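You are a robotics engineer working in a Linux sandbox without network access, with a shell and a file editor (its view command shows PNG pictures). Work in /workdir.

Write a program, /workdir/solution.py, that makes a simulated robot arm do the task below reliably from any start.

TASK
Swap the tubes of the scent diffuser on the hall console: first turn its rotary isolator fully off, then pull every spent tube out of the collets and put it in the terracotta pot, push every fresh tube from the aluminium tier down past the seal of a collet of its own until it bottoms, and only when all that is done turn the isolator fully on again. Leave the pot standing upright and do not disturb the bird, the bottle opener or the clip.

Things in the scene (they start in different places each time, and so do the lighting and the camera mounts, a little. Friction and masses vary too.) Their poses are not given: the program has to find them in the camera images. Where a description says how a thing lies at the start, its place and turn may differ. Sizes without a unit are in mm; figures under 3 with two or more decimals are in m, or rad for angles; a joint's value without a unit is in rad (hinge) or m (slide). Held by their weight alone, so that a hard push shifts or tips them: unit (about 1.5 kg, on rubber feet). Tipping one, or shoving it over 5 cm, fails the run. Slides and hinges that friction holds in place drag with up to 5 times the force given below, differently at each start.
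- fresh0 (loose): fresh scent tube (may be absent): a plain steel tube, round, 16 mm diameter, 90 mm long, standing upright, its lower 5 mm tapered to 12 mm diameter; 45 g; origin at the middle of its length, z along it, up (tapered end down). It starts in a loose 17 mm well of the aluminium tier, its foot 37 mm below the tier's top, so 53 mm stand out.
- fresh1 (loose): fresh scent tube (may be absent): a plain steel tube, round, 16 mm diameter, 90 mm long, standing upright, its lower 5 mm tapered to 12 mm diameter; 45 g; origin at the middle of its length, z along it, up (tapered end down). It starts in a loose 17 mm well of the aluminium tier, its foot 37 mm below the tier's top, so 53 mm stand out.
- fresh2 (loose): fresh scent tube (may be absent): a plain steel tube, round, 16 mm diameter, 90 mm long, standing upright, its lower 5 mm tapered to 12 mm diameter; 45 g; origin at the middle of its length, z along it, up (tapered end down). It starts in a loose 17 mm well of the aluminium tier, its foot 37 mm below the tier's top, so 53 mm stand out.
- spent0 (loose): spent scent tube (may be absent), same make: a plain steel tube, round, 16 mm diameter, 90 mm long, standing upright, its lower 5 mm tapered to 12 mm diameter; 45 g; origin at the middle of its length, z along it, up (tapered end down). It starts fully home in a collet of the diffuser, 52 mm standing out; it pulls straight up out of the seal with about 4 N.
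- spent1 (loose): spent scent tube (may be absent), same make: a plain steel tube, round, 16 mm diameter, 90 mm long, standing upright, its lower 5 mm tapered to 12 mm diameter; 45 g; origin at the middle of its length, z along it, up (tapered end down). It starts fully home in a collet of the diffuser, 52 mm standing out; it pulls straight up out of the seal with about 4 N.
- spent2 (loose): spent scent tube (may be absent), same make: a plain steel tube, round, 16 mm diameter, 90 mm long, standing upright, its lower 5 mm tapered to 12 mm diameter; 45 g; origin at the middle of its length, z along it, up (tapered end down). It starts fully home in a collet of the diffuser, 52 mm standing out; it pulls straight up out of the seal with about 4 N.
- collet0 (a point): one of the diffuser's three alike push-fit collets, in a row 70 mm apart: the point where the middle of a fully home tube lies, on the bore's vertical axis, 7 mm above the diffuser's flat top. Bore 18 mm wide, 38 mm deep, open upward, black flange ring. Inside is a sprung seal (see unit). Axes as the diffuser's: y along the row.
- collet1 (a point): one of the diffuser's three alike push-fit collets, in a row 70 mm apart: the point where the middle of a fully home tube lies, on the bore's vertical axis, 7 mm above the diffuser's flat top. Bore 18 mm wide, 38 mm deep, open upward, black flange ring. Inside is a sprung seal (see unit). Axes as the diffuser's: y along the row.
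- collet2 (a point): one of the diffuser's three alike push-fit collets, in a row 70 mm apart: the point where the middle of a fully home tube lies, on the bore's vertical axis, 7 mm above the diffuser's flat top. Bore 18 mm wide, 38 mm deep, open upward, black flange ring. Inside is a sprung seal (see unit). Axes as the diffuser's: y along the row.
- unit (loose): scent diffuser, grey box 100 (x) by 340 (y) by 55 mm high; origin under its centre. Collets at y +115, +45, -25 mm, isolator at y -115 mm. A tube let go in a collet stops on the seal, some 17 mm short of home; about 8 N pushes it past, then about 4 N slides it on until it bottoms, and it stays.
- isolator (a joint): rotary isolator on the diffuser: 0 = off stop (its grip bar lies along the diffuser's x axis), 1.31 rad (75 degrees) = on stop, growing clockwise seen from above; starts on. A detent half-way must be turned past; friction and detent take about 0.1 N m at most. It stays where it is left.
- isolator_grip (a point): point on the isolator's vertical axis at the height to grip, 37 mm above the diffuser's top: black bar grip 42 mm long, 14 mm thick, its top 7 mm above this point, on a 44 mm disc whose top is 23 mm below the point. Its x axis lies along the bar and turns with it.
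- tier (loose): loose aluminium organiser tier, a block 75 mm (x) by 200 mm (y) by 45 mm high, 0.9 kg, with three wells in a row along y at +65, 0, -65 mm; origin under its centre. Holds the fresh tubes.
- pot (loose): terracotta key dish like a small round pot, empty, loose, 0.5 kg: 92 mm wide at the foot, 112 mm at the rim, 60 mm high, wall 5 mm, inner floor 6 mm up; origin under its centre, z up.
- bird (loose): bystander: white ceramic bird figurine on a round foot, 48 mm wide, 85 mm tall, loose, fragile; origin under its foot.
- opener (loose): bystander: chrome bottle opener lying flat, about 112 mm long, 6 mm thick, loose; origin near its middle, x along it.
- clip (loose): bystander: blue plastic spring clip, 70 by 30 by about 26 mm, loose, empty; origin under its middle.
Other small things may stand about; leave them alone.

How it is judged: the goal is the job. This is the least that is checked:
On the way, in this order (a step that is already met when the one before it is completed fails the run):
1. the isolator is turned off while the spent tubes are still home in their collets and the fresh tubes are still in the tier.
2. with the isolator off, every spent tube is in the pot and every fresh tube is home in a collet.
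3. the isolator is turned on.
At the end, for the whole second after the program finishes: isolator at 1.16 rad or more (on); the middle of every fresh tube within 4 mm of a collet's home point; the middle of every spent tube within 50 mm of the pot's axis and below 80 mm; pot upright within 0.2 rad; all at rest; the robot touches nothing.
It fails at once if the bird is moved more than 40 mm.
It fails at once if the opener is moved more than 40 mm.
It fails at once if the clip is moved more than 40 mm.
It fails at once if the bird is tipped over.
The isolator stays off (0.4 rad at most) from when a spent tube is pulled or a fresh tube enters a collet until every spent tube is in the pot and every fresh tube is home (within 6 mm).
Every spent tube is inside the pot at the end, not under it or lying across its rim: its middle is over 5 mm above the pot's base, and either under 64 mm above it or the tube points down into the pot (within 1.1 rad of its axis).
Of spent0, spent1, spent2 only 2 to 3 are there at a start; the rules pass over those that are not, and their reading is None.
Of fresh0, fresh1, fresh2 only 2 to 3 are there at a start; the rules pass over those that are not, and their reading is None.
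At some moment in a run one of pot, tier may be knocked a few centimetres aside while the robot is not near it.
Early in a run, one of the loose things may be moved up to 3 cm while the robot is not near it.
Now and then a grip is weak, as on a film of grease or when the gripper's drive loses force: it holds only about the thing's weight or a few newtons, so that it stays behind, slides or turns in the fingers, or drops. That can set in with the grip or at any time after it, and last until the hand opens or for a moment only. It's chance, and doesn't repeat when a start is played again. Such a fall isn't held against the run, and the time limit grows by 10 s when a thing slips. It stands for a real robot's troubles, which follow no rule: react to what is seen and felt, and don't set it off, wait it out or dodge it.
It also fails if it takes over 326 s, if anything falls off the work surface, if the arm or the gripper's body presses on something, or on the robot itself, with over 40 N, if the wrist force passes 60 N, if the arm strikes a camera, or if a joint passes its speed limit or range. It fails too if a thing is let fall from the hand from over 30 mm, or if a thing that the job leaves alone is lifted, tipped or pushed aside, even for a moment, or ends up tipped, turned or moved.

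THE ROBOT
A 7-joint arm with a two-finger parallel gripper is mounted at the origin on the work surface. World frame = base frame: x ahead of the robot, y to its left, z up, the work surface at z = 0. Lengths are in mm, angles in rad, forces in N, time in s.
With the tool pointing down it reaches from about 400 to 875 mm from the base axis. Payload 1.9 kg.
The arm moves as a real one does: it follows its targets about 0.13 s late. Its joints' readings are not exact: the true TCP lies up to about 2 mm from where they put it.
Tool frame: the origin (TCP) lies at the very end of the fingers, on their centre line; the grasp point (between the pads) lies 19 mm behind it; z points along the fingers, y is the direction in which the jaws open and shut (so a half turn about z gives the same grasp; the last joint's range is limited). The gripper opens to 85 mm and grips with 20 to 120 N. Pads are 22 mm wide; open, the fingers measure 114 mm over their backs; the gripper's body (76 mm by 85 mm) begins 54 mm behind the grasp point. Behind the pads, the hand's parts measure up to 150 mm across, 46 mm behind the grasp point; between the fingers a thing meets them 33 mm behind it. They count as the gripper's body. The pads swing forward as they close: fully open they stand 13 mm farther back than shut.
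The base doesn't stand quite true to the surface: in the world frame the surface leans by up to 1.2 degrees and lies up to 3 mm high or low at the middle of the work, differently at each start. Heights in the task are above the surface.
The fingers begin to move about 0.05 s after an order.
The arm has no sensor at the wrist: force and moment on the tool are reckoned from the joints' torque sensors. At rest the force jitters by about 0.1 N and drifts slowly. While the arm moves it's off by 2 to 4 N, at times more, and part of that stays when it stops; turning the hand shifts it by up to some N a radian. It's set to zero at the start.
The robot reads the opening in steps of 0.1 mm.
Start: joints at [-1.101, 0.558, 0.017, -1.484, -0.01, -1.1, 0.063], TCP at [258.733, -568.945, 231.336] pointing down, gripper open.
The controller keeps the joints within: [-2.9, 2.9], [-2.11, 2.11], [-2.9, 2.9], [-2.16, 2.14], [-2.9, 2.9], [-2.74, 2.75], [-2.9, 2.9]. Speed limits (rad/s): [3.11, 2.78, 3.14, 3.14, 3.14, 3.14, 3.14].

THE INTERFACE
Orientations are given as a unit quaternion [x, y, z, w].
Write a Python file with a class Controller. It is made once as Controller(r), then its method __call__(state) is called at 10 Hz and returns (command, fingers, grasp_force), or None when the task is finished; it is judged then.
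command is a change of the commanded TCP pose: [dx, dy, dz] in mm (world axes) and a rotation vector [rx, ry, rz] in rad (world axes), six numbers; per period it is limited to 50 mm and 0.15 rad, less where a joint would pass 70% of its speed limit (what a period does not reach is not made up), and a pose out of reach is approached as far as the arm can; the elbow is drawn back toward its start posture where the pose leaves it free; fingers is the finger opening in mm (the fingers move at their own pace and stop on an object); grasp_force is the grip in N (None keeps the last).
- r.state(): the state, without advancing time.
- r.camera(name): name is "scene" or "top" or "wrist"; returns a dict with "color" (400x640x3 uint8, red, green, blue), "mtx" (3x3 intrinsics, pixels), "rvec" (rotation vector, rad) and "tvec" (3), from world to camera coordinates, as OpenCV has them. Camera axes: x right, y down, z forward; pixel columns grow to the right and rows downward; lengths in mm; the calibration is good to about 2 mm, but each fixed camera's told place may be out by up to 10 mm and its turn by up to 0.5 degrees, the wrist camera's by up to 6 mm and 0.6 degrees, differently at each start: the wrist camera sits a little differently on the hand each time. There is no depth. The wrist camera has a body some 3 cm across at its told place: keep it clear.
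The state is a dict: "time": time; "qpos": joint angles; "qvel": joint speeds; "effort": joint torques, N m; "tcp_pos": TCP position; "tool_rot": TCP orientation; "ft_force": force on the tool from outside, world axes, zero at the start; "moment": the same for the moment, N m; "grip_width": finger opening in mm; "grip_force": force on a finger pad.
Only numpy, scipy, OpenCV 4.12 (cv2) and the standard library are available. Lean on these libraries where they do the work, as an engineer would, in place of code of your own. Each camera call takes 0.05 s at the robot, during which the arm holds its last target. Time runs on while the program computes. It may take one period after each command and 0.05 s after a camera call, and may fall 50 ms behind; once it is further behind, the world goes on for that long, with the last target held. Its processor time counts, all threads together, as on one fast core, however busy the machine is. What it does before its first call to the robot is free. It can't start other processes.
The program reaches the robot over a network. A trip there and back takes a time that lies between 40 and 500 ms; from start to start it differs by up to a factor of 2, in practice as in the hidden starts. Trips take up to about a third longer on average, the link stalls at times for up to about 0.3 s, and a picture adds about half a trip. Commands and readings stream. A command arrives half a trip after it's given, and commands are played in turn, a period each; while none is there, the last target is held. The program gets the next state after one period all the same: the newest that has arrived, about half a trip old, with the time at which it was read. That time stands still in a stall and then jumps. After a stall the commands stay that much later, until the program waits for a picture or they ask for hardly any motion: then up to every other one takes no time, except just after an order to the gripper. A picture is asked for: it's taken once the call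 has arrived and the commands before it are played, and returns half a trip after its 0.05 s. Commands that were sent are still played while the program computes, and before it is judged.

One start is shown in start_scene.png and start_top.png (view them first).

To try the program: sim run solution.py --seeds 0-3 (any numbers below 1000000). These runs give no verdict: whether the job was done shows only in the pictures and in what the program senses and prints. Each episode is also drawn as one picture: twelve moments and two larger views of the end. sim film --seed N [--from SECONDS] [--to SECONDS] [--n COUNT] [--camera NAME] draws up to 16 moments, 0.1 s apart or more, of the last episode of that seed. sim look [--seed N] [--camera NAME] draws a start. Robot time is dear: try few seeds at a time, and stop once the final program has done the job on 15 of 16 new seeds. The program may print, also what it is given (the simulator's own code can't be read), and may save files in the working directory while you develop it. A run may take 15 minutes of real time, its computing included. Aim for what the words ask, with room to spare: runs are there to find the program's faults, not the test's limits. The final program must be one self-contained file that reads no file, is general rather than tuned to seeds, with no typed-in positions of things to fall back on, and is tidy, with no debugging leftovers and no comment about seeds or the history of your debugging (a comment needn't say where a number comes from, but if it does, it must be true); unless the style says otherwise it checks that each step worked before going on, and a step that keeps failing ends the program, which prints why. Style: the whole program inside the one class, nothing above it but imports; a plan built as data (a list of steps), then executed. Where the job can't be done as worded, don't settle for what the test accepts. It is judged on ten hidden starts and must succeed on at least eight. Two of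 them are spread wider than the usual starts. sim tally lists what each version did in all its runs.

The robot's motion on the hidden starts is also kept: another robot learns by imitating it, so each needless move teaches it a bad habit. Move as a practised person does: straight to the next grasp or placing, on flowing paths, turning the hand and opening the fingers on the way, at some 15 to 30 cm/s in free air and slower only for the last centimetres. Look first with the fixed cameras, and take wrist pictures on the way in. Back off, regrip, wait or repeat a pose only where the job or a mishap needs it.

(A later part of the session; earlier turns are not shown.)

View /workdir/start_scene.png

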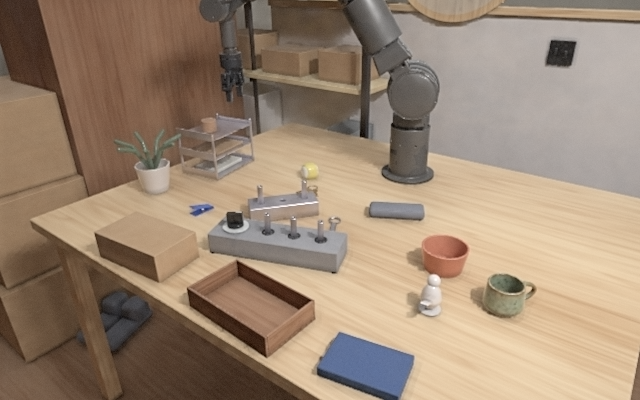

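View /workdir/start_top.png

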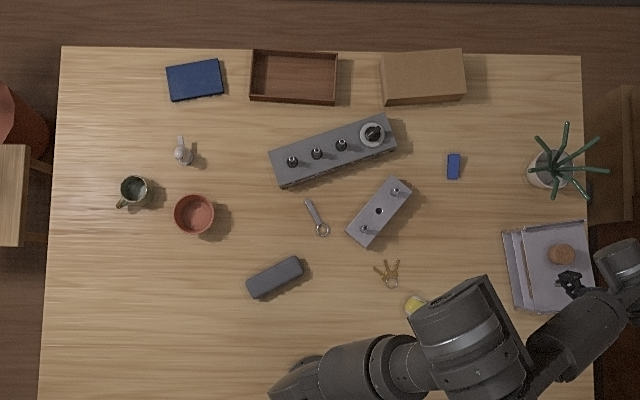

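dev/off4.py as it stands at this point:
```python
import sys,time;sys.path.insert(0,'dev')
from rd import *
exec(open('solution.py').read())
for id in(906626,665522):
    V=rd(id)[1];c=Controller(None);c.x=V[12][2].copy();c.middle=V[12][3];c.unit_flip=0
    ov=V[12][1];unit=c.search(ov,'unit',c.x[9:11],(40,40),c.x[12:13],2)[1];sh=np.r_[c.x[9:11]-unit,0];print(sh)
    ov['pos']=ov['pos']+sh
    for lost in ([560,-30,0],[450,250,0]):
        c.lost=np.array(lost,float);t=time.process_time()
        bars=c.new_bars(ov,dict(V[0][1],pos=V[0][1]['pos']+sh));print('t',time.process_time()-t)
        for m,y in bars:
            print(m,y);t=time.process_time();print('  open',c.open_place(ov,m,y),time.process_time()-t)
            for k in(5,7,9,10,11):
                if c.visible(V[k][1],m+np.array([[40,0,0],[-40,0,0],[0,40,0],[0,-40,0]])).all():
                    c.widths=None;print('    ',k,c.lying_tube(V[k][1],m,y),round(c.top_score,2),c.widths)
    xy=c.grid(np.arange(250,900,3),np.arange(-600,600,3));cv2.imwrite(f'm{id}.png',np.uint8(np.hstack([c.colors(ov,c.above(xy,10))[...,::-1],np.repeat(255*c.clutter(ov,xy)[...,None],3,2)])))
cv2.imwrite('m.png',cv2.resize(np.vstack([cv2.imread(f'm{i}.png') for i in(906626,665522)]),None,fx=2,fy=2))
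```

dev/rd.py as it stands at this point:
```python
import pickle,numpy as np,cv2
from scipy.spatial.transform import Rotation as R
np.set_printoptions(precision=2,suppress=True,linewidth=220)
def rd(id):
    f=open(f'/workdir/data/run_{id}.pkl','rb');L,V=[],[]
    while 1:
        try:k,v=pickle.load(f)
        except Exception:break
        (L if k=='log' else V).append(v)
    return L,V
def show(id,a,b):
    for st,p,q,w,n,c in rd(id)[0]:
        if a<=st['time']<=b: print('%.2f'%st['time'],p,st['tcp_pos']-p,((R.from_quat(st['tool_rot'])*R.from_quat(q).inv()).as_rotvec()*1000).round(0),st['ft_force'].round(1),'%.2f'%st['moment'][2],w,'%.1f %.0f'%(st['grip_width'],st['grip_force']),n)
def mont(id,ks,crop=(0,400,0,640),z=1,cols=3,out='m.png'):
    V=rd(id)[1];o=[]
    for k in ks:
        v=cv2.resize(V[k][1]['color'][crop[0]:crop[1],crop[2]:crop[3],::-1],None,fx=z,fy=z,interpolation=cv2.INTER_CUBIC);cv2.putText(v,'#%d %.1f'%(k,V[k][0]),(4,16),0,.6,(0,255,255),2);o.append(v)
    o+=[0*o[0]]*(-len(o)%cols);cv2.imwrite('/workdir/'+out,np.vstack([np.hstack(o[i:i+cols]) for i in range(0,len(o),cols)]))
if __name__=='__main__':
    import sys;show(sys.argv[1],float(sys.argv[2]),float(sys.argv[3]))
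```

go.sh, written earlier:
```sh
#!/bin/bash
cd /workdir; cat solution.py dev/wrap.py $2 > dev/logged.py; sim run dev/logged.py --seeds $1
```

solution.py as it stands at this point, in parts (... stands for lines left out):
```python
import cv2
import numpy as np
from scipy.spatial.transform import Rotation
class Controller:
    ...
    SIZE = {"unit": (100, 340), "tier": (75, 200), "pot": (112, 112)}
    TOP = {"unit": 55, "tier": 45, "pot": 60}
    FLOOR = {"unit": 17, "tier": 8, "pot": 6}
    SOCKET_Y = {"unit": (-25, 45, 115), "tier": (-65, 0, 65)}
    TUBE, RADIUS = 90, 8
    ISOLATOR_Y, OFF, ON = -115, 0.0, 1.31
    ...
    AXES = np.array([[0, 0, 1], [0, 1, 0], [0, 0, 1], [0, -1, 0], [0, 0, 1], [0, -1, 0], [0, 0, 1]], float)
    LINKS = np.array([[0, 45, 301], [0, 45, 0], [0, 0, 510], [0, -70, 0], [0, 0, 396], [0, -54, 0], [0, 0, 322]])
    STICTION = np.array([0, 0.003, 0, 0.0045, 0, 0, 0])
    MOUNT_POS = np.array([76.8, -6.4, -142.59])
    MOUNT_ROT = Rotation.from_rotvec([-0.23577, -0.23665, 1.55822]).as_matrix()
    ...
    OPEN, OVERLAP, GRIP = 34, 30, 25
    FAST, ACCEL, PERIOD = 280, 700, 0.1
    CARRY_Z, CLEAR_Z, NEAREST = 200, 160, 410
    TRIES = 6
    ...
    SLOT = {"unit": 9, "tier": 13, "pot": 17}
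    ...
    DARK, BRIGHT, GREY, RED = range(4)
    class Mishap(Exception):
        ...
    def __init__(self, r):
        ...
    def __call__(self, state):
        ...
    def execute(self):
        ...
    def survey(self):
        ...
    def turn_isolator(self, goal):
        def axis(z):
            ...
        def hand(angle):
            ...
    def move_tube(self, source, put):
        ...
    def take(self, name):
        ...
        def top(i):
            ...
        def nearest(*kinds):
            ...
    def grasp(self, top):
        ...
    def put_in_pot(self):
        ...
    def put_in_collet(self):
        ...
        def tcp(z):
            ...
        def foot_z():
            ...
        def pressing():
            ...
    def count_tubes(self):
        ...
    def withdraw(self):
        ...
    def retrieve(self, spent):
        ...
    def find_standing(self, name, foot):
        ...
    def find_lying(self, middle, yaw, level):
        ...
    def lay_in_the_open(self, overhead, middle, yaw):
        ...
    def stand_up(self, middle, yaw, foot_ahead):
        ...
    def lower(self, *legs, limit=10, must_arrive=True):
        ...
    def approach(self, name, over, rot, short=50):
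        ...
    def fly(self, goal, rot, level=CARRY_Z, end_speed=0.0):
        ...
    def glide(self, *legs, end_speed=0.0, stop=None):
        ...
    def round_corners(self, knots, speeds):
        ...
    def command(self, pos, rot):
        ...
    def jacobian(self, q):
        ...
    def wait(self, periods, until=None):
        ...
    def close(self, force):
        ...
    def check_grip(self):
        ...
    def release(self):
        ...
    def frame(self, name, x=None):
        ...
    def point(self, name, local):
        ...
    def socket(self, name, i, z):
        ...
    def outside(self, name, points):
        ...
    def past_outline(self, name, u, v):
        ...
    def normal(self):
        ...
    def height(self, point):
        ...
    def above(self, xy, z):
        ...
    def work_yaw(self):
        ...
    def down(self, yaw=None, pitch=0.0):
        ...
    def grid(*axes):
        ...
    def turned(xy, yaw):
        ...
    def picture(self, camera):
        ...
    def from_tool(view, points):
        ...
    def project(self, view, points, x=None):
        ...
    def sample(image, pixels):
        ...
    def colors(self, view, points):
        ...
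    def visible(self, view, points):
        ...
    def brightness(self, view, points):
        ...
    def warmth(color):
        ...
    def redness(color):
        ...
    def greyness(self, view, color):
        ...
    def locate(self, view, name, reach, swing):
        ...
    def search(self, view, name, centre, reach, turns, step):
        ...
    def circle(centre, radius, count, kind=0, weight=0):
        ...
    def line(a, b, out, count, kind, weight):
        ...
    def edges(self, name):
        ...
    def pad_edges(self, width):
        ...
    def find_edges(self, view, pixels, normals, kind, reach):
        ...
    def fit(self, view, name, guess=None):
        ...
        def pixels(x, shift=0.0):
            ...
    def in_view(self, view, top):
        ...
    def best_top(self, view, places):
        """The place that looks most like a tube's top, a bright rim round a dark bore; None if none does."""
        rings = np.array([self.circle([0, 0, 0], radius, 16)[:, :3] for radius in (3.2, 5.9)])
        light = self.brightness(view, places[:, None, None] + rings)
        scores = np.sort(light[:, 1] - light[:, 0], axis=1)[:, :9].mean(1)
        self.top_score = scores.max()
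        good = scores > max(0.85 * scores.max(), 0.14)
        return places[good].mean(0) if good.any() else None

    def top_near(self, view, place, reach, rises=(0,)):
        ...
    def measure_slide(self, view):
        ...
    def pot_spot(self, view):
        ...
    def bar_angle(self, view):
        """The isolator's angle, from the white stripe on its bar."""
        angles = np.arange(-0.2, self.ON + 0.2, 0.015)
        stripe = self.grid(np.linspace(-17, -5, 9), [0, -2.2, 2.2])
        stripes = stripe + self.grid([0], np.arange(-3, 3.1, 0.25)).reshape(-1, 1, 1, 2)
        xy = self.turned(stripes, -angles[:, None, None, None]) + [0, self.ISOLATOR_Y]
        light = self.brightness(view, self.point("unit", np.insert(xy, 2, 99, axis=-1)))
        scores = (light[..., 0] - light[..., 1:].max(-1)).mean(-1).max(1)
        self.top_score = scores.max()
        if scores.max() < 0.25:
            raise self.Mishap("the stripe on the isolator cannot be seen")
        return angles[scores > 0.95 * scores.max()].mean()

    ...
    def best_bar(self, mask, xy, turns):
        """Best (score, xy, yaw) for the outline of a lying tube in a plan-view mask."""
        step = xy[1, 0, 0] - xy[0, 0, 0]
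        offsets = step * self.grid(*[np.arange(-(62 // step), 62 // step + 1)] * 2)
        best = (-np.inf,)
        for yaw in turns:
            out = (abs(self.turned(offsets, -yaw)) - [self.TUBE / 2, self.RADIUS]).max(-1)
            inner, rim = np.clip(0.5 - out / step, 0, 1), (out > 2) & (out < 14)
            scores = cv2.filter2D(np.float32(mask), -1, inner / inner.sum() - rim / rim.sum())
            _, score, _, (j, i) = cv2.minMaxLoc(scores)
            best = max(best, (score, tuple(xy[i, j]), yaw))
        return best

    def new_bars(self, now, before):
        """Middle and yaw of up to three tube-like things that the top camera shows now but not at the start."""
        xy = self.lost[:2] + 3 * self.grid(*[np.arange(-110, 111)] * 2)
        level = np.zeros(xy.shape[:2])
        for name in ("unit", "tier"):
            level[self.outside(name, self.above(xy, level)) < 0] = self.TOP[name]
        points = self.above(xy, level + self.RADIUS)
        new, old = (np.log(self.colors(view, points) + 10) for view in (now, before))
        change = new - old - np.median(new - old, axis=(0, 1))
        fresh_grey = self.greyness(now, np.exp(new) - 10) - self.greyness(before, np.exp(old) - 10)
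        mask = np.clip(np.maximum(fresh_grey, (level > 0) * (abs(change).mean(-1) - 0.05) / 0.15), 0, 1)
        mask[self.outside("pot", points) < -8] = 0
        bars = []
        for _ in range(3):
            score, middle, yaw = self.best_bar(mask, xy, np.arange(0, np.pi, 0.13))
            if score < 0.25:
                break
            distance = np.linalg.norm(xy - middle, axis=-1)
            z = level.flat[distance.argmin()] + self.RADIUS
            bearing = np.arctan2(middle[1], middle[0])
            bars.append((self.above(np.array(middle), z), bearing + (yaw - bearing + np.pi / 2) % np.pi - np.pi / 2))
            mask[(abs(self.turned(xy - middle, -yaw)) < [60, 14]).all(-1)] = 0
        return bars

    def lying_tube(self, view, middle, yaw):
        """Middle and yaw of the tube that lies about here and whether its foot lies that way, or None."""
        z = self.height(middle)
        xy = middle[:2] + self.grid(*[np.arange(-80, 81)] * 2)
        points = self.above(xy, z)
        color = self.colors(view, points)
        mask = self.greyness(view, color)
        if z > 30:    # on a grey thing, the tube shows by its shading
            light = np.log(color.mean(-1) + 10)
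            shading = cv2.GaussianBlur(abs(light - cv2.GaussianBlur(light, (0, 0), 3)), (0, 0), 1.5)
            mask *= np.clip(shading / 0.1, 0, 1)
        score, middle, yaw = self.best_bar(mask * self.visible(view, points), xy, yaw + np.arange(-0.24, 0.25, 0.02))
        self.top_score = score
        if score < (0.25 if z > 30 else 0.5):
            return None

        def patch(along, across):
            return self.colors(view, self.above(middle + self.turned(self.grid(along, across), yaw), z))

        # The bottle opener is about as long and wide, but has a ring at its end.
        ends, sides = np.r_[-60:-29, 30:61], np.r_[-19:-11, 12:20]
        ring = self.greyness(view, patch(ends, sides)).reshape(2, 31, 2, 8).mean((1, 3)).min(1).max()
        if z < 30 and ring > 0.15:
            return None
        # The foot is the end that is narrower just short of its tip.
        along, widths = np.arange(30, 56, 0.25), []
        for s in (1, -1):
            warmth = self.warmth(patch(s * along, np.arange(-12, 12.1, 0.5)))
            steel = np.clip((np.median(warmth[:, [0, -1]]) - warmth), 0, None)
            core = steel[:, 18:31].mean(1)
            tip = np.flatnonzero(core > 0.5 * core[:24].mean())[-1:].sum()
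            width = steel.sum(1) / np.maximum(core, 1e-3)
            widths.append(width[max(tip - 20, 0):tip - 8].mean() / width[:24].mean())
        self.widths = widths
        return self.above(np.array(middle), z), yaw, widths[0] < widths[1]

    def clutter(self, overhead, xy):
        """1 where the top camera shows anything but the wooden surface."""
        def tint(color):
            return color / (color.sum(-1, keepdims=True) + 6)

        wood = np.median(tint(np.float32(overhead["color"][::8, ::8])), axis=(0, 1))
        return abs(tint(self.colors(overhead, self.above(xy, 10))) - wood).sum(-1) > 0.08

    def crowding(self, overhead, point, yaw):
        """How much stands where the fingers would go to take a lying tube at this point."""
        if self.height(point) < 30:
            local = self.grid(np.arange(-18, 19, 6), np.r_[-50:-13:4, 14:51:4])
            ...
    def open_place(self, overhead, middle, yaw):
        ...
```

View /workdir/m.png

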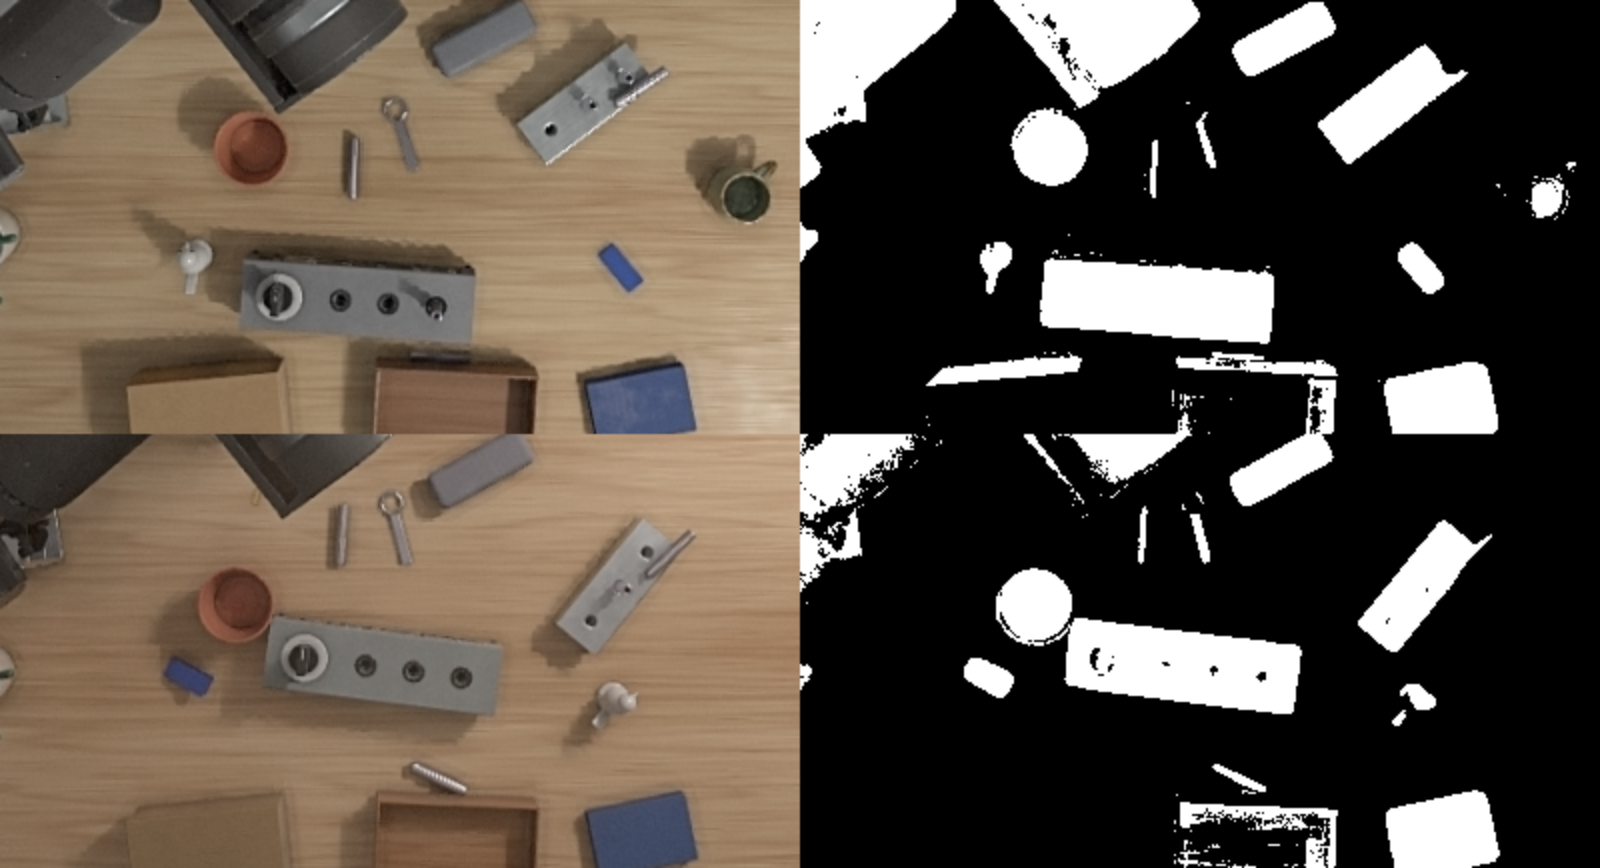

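```bash
cd /workdir; python3 - <<'E'
s=open('solution.py').read()
a=s.index("        new, old = (np.log(");b=s.index("        mask[self.outside(\"pot\", points) < -8]")
s=s[:a]+'''        mask = np.maximum(self.steel(now, points, level > 0) - self.steel(before, points, level > 0), 0)
'''+s[b:]
s=s.replace('''    def new_bars(self''','''    def steel(self, view, points, on_grey):
        """How much each cell of a plan view looks like a tube: on wood by its tint, on a grey thing by its shading."""
        color, step = self.colors(view, points), points[1, 0, 0] - points[0, 0, 0]
        wood = np.percentile(self.warmth(np.float32(view["color"][::8, ::8])), 65)
        grey = np.clip((0.9 * wood - abs(self.warmth(color))) / (0.5 * wood), 0, 1)
        light = np.log(color.mean(-1) + 10)
        shading = cv2.GaussianBlur(abs(light - cv2.GaussianBlur(light, (0, 0), 3 / step)), (0, 0), 2 / step)
        shading = np.clip((shading - 0.02) / 0.1, 0, 1)
        for y, radius in (self.ISOLATOR_Y, 45), *((y, 20) for y in self.SOCKET_Y["unit"]):
            near = np.linalg.norm(points - self.point("unit", [0, y, self.TOP["unit"]]), axis=-1) < radius
            shading[near] = np.minimum(shading[near], 0.3)
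        return grey * np.where(on_grey, shading, 1) * self.visible(view, points)

    def new_bars(self''')
a=s.index("        points = self.above(xy, z)\n");b=s.index("        self.top_score = score\n")
s=s[:a]+'''        mask = self.steel(view, self.above(xy, z), z > 30)
        score, middle, yaw = self.best_bar(mask, xy, yaw + np.arange(-0.24, 0.25, 0.02))
'''+s[b:]
s=s.replace("np.arange(-80, 81)","np.arange(-87, 88)").replace("(0.25 if z > 30 else 0.5)","0.4")
s=s.replace('''        offsets = step * self.grid(*[np.arange(-(62 // step), 62 // step + 1)] * 2)''','''        n = int(60 / step)
        offsets = step * self.grid(*[np.arange(-n, n + 1)] * 2)''')
s=s.replace('''            scores = cv2.filter2D(np.float32(mask), -1, inner / inner.sum() - rim / rim.sum())
            _, score, _, (j, i) = cv2.minMaxLoc(scores)
            best = max(best, (score, tuple(xy[i, j]), yaw))''','''            kernel = np.float32(inner / inner.sum() - rim / rim.sum())
            _, score, _, (j, i) = cv2.minMaxLoc(cv2.matchTemplate(np.float32(mask), kernel, cv2.TM_CCORR))
            best = max(best, (score, tuple(xy[i + n, j + n]), yaw))''')
s=s.replace("np.arange(-110, 111)","np.arange(-125, 126)")
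s=s.replace('''        wood = np.median(tint(np.float32(overhead["color"][::8, ::8])), axis=(0, 1))
        return abs(tint(self.colors(overhead, self.above(xy, 10))) - wood).sum(-1) > 0.08''','''        wood = np.median(overhead["color"][::8, ::8], axis=(0, 1))
        color = self.colors(overhead, self.above(xy, 10))
        return (abs(tint(color) - tint(wood)).sum(-1) > 0.055) | (color.sum(-1) < 0.5 * wood.sum())''')
s=s.replace("            bars.append((self.above(np.array(middle), z)","            self.dbg = print('   barscore', round(score, 2))\n            bars.append((self.above(np.array(middle), z)")
open('solution.py','w').write(s)
E
sed -i 's/^            print(m,y).*/            print(m,y)/' dev/off4.py; OMP_NUM_THREADS=1 python3 dev/off4.py
```

View /workdir/m.png

```text
[6. 2. 0.]
   barscore 0.69
   barscore 0.57
   barscore 0.47
t 0.2682016010000001
[503.   -69.     6.65] -0.021592653589793454
     5 (array([497. , -72. ,   6.6]), np.float64(-0.041592653589793555), np.True_) 0.69 [np.float32(0.89028656), np.float32(0.91254973)]
     9 (array([498. , -72. ,   6.6]), np.float64(-0.041592653589793555), np.True_) 0.9 [np.float32(0.9036756), np.float32(0.9597199)]
[782.    57.     8.44] 1.4299999999999997
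     7 (array([779. ,  61. ,   8.5]), np.float64(1.5299999999999996), np.False_) 0.66 [np.float32(1.0854037), np.float32(0.99263215)]
[ 380.  -198.     4.7] 0.6500000000000004
   barscore 0.51
   barscore 0.51
   barscore 0.39
t 0.26508838700000004
[381.   349.    58.35] 2.08
     9 (array([374.  , 349.  ,  58.35]), np.float64(2.28), np.False_) 0.68 [np.float32(1.0231636), np.float32(0.8093993)]
[501.   -65.     6.71] -0.021592653589792787
     5 (array([497. , -72. ,   6.6]), np.float64(-0.04159265358979289), np.True_) 0.69 [np.float32(0.89028656), np.float32(0.91254973)]
     9 (array([498. , -72. ,   6.6]), np.float64(-0.04159265358979289), np.True_) 0.9 [np.float32(0.9036428), np.float32(0.9597199)]
[462.   247.    56.68] -0.9315926535897933
     5 None 0.24 None
     9 (array([454.  , 256.  ,  56.82]), np.float64(-0.9115926535897934), np.False_) 0.5 [np.float32(1.0267951), np.float32(1.000326)]
[4. 4. 0.]
   barscore 0.73
   barscore 0.65
   barscore 0.41
t 0.20797450699999986
[767.    60.     7.87] 1.17
     7 (array([757.  ,  64.  ,   8.11]), np.float64(1.0899999999999999), np.False_) 0.84 [np.float32(0.9034832), np.float32(0.9015129)]
[398.   -87.    11.95] -0.02159265358979323
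     5 (array([397.  , -84.  ,  12.06]), np.float64(-0.06159265358979332), np.True_) 0.85 [np.float32(0.9216404), np.float32(0.928798)]
[ 323.   -201.     12.29] 0.6499999999999999
     5 None 0.05 None
   barscore 0.74
   barscore 0.5
   barscore 0.37
t 0.2001488880000002
[765.    58.     7.88] 1.17
     7 (array([757.  ,  64.  ,   8.11]), np.float64(1.0899999999999999), np.False_) 0.84 [np.float32(0.9035245), np.float32(0.9015129)]
[432.   391.    59.23] 2.21
     5 None 0.33 None
     9 (array([427. , 396. ,  59.4]), np.float64(2.3499999999999996), np.True_) 0.63 [np.float32(0.8919346), np.float32(6.3588867)]
     10 (array([425.  , 399.  ,  59.44]), np.float64(2.3299999999999996), np.False_) 0.73 [np.float32(0.96791625), np.float32(0.8202067)]
[240.   -20.    14.44] -0.8015926535897933
     9 None 0.0 None
```

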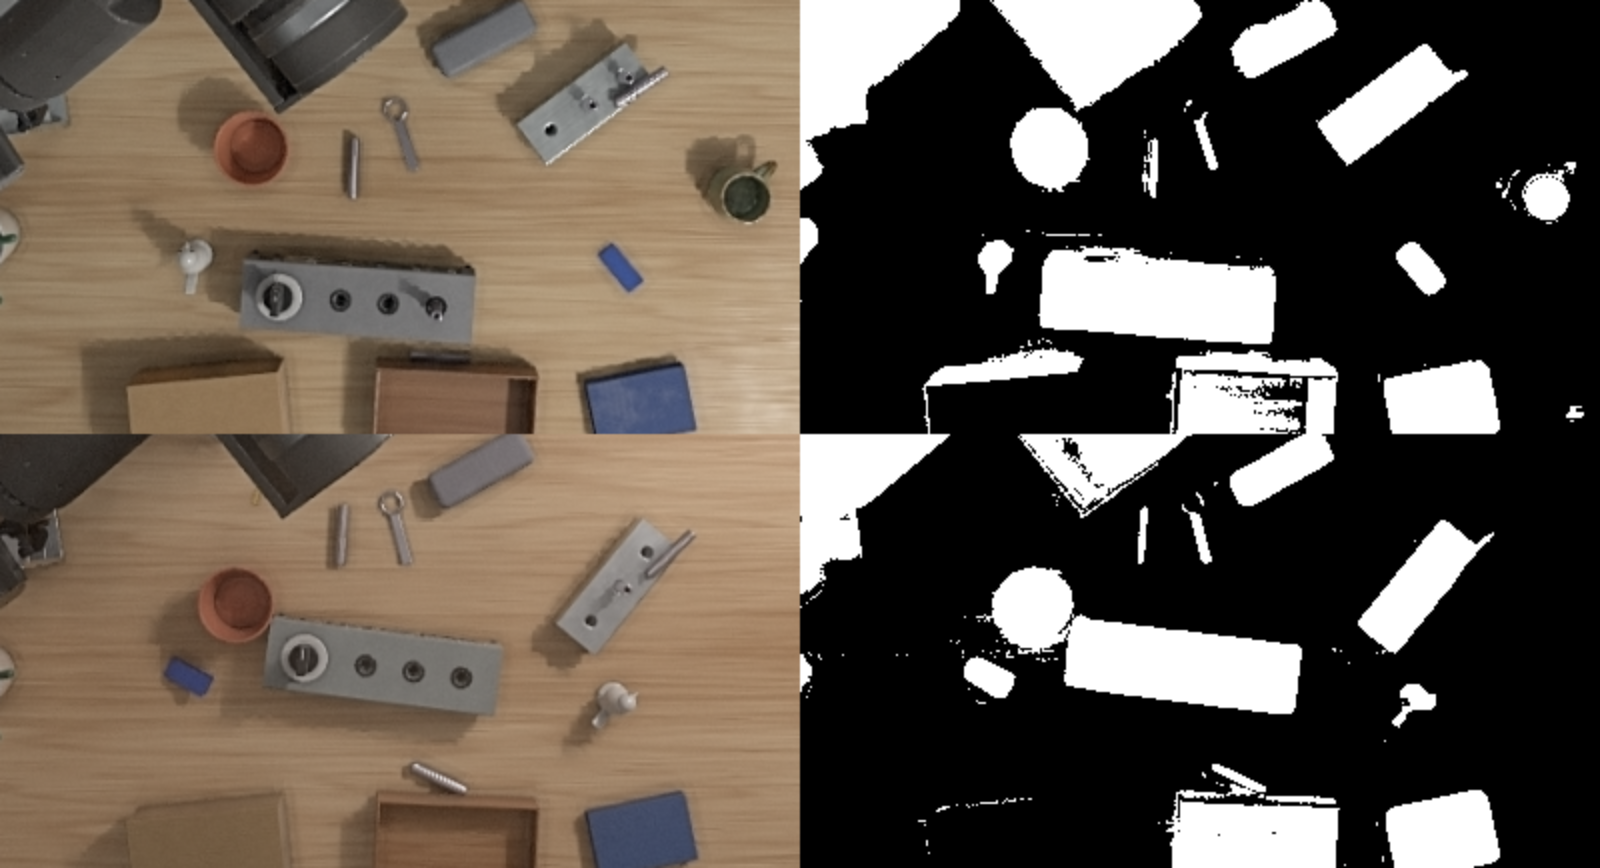

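```bash
cd /workdir; python3 - <<'E'
s=open('solution.py').read()
s=s.replace("            self.dbg = print('   barscore', round(score, 2))\n","")
s=s.replace('''        mask[self.outside("pot", points) < -8] = 0''','''        mask[(self.outside("pot", points) < -8) | (np.linalg.norm(xy, axis=-1) < self.NEAREST - 60)] = 0''')
s=s.replace('''        for y, radius in (self.ISOLATOR_Y, 45), *((y, 20) for y in self.SOCKET_Y["unit"]):
            near = np.linalg.norm(points - self.point("unit", [0, y, self.TOP["unit"]]), axis=-1) < radius
            shading[near] = np.minimum(shading[near], 0.3)
''','''        own = (abs(self.outside("unit", points)) < 5) | (abs(self.outside("tier", points)) < 5)
        for y, radius in (self.ISOLATOR_Y, 45), *((y, 20) for y in self.SOCKET_Y["unit"]):
            own |= np.linalg.norm(points - self.point("unit", [0, y, self.TOP["unit"]]), axis=-1) < radius
        shading[own] = np.minimum(shading[own], 0.3)    # the things' own edges
''')
s=s.replace("            if score < 0.25:\n                break","            if score < 0.3:\n                break")
open('solution.py','w').write(s)
E
cat > dev/t_inject.py <<'E'
_B2=Controller
class Controller(_B2):
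    todo={'unit':150,'tier':80}; n=0
    def __call__(s,st):
        o=super().__call__(st)
        if o is None: return o
        if s.foot is not None and s.stands and s.lost is None:
            name,f=s.stands[0]
            if name in s.todo and np.hypot(*(s.pos-s.point(name,f))[:2])>s.todo[name]:
                s.todo={k:v for k,v in s.todo.items() if k!=name}; s.n=2; print('DROP',st['time'])
        if s.n: s.n-=1; return o[0],22,o[2]
        return o
E
time dev/go.sh 7 dev/t_inject.py
```

```text
seed 7: stopped at 87.14 s: the force at the wrist passed 60 N (87.14 s, 0.47 s of it while the program computed)
  peaks (forces smoothed over 0.04 s; joint_speed as a share of its limit): {'wrist_N': 61.21, 'joint_speed': 0.51}
  printed:
    id 521903
    0.0 #1 None 1.00 [-0.28  1.86  1.89  0.  ] [0. 2. 4. 0. 0.] 0.0
    2.6 #2 unit 1.00 [632.98 -22.33   0.07  -0.28] [1. 1. 4. 2. 2.] 1.2
       bar -0.020 1.10
    7.5 #4 unit 0.94 [632.82 -21.95   0.13  -0.27] [ 3.  1.  5.  5. 19.] 2.4
       #4 top 3 [-0.4  0.6  0. ] 1.2
       #4 top 3 [-0.4  0.5  0. ] 1.16
       #4 top 3 [-0.1  0.3  0. ] 1.22
    9.7 s, put a spent tube in the pot: the tube has slipped out of the fingers
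    10.2 #5 unit 0.94 [633.05 -21.8    0.14  -0.27] [ 2. -0.  5.  5. 20.] 2.6
       #5 top 1 [0.4 0.6 1.9] 1.1
    DROP 13.35
    14.1 s, put a spent tube in the pot: the tube has slipped out of the fingers
       #6 bars [(array([578., 159.,  14.]), np.float64(1.82))]
       #7 lying (array([576.12235612, 157.6769859 ,  13.72548535]), np.float64(1.8199999999999998), np.False_) 0.74 [np.float32(0.9869898), np.float32(0.9368554)]
       open (array([423.21013811, 204.43380103,  13.9860364 ]), np.float64(1.820796326794898))
       #9 lying (array([423.21013811, 204.43380103,  13.84344606]), np.float64(1.820796326794898), np.False_) 0.74 [np.float32(1.0361137), np.float32(0.9455174)]
    49.6 #11 unit 0.94 [633.   -21.54   0.14  -0.27] [ 3. -0.  6.  5. 20.] 2.6
       #11 top 9 [-2.1  1.5  0. ] 1.08
    53.2 #12 pot 0.06 [548. 342.   0.   0.] [ 3. -0.  6.  5. 20.] 2.6
    54.1 #13 pot 0.31 [548. 342.   0.   0.] [ 3. -0.  6.  5. 20.] 2.6
    54.1 s, put a spent tube in the pot: the wrist camera does not show the pot
    54.8 #14 pot 0.48 [510.49 328.48  -0.     0.  ] [ 3. -0.  6.  6. 20.] 2.6
       slide 2.0 0.59
       spot [-26.  -0.   0.]
       #15 top 7 [ 1.9 -1.2 -0. ] 0.9
    58.9 #16 unit 0.95 [633.5  -21.7    0.14  -0.27] [ 3. -1.  6.  7. 19.] 2.6
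       #16 top 3 [ 0.1  0.7 -0. ] 0.75
       #16 top 3 [-0.1  0.5  0. ] 0.8
    62.6 #17 pot 0.56 [503.63 322.87  -0.01   0.  ] [ 3. -1.  6.  7. 19.] 2.6
       slide 0.1 0.58
       spot [0. 0. 0.]
       #18 top 7 [ 0.5 -0.5  0. ] 0.94
    66.7 #19 unit 0.94 [632.24 -21.84   0.15  -0.27] [ 3. -1.  6.  8. 18.] 2.6
       #19 top 3 [-0.1  0.5 -0. ] 0.82
    70.4 #20 pot 0.57 [501.62 323.34  -0.01   0.  ] [ 3. -1.  6.  8. 18.] 2.6
       slide 0.3 0.56
       spot [26. -0.  0.]
       #21 top 7 [ 1.2 -0.5  0. ] 0.85
    75.2 #22 tier 0.67 [ 501.42 -313.73    0.1    -0.95] [ 2. -0.  6.  7. 18.] 2.7
       #22 top 3 [ 0.8 -0.9  0. ] 0.94
       #22 top 3 [ 0.6 -0.8  0. ] 0.83
       #22 top 3 [ 0.8 -0.9  0. ] 0.79
    DROP 78.2167
    78.7 s, fit a fresh tube: the tube has slipped out of the fingers
       #23 bars [(array([ 588., -244.,    6.]), np.float64(-0.93)), (array([ 300., -253.,    4.]), np.float64(-1.06)), (array([ 285., -274.,    4.]), np.float64(-1.06))]
       #24 lying (array([ 582.21731776, -245.04771048,    6.25698441]), np.float64(-0.9715926535897927), np.False_) 0.64 [np.float32(0.965986), np.float32(0.7952399)]
       open (array([292.15668509, 368.16364752,  15.37866757]), np.float64(-0.870796326794895))
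seed 7 drawn, picture: /workdir/pics/film_37_7.png
1 run

real	7m28.623s
user	0m0.066s
sys	0m0.035s
```

```bash
cd /workdir; python3 dev/rd.py 521903 84.5 88 | cut -c1-170; python3 -c "
import sys;sys.path.insert(0,'dev')
from rd import *
mont(521903,[7,8,9,10,12,13,17,23,24])"
```

View /workdir/m.png

```text
84.58 [ 542.35 -186.26  136.59] [-3.53 -1.45  4.02] [-3. -2. -2.] [-2.1 -0.3  0.2] -0.08 28 34.0 0 move_tube/retrieve/lay_in_the_open/glide
85.08 [ 545.   -190.42  128.98] [-3.49  5.11 10.65] [-3. -3.  4.] [-2.1 -1.1  0.3] -0.10 28 34.0 0 move_tube/retrieve/lay_in_the_open/glide
85.17 [ 549.4  -197.31  116.34] [-7.62 11.91 23.09] [-3. -3. 11.] [-2.3 -0.8  0.8] -0.08 28 28.3 0 move_tube/retrieve/lay_in_the_open/glide
85.28 [ 555.43 -206.76   99.03] [-12.01  20.83  37.86] [-4. -4. 22.] [-1.   0.9  3. ] 0.05 28 28.0 0 move_tube/retrieve/lay_in_the_open/glide
85.38 [ 560.66 -214.95   84.02] [-14.12  27.18  46.26] [-4. -4. 29.] [-2.1  1.7  2.5] 0.05 28 28.0 0 move_tube/retrieve/lay_in_the_open/glide
85.47 [ 563.76 -219.75   72.76] [-13.02  25.85  45.89] [-4. -4. 28.] [-1.4  1.   4.1] 0.02 28 28.0 0 move_tube/retrieve/lay_in_the_open/glide
85.58 [ 564.8  -221.19   63.63] [-9.28 17.92 38.7 ] [-4. -3. 18.] [-0.4  0.7  1.9] 0.05 28 28.0 0 move_tube/retrieve/lay_in_the_open/glide
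85.67 [ 564.94 -221.16   55.18] [-5.31  9.57 30.56] [-2.  0.  8.] [-0.9 -0.4  2.2] -0.02 28 28.0 0 move_tube/retrieve/lay_in_the_open/glide
85.78 [ 564.96 -221.11   52.08] [-2.97  3.9  20.58] [-1.  2.  2.] [ 1.   0.6 -0.7] 0.07 28 28.0 0 move_tube/retrieve/lay_in_the_open/glide
85.88 [ 564.96 -221.11   52.08] [-2.77  1.36 10.94] [-1.  3. -2.] [0.1 1.4 0.5] 0.11 28 28.0 0 move_tube/retrieve/lay_in_the_open/lower/wait
85.97 [ 564.96 -221.11   52.08] [-1.02  0.39  4.41] [-2.  0. -2.] [0.4 2.8 0.9] 0.18 28 28.0 0 move_tube/retrieve/lay_in_the_open/lower/wait
86.07 [ 564.96 -221.11   52.08] [0.01 0.31 1.1 ] [-2. -1. -2.] [-1.3  1.4  1. ] 0.07 28 28.0 0 move_tube/retrieve/lay_in_the_open/lower/wait
86.17 [ 564.96 -221.11   52.08] [ 0.5  -0.2   0.49] [-4. -2. -1.] [-1.7  1.1  1.8] 0.05 28 28.0 0 move_tube/retrieve/lay_in_the_open/lower/wait
86.28 [ 564.97 -221.08   50.82] [ 0.64 -0.33  1.71] [-4. -3. -1.] [-2.2  1.   1.8] 0.03 28 28.0 0 move_tube/retrieve/lay_in_the_open/lower/glide
86.38 [ 564.99 -221.05   48.91] [ 0.68 -0.4   3.59] [-3. -3. -1.] [-2.   0.9  1.9] 0.03 28 28.0 0 move_tube/retrieve/lay_in_the_open/lower/glide
86.47 [ 565.   -221.     46.49] [ 0.76 -0.45  5.98] [-3. -3. -1.] [-2.4  0.8  1.9] 0.02 28 28.0 0 move_tube/retrieve/lay_in_the_open/lower/glide
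86.58 [ 565.02 -220.96   44.07] [ 1.31 -0.66  8.24] [-4. -5. -1.] [-2.1  1.6  1.2] 0.07 28 28.0 0 move_tube/retrieve/lay_in_the_open/lower/glide
86.67 [ 565.04 -220.92   41.65] [ 1.68 -1.14  9.18] [-5. -5.  0.] [-1.8  1.2  0.8] 0.04 28 28.0 0 move_tube/retrieve/lay_in_the_open/lower/glide
86.78 [ 565.06 -220.87   39.22] [ 1.99 -1.22  9.11] [-5. -5. -1.] [-0.9 -0.6  1. ] -0.05 28 28.0 0 move_tube/retrieve/lay_in_the_open/lower/glide
86.88 [ 565.07 -220.83   36.8 ] [ 2.04 -1.2   8.82] [-4. -5. -1.] [-0.6 -0.6  2.5] -0.05 28 28.0 0 move_tube/retrieve/lay_in_the_open/lower/glide
86.97 [ 565.36 -221.05   38.42] [ 0.93 -0.74  4.85] [-4. -4. -1.] [-1.9  1.1 34.7] -0.11 28 28.0 16 move_tube/retrieve/lay_in_the_open/lower/glide
87.08 [ 566.   -221.58   42.15] [ 0.37 -0.3   0.73] [-4. -4. -2.] [-7.1  5.  53.4] -0.15 28 28.0 26 move_tube/retrieve/lay_in_the_open/lower/glide
```

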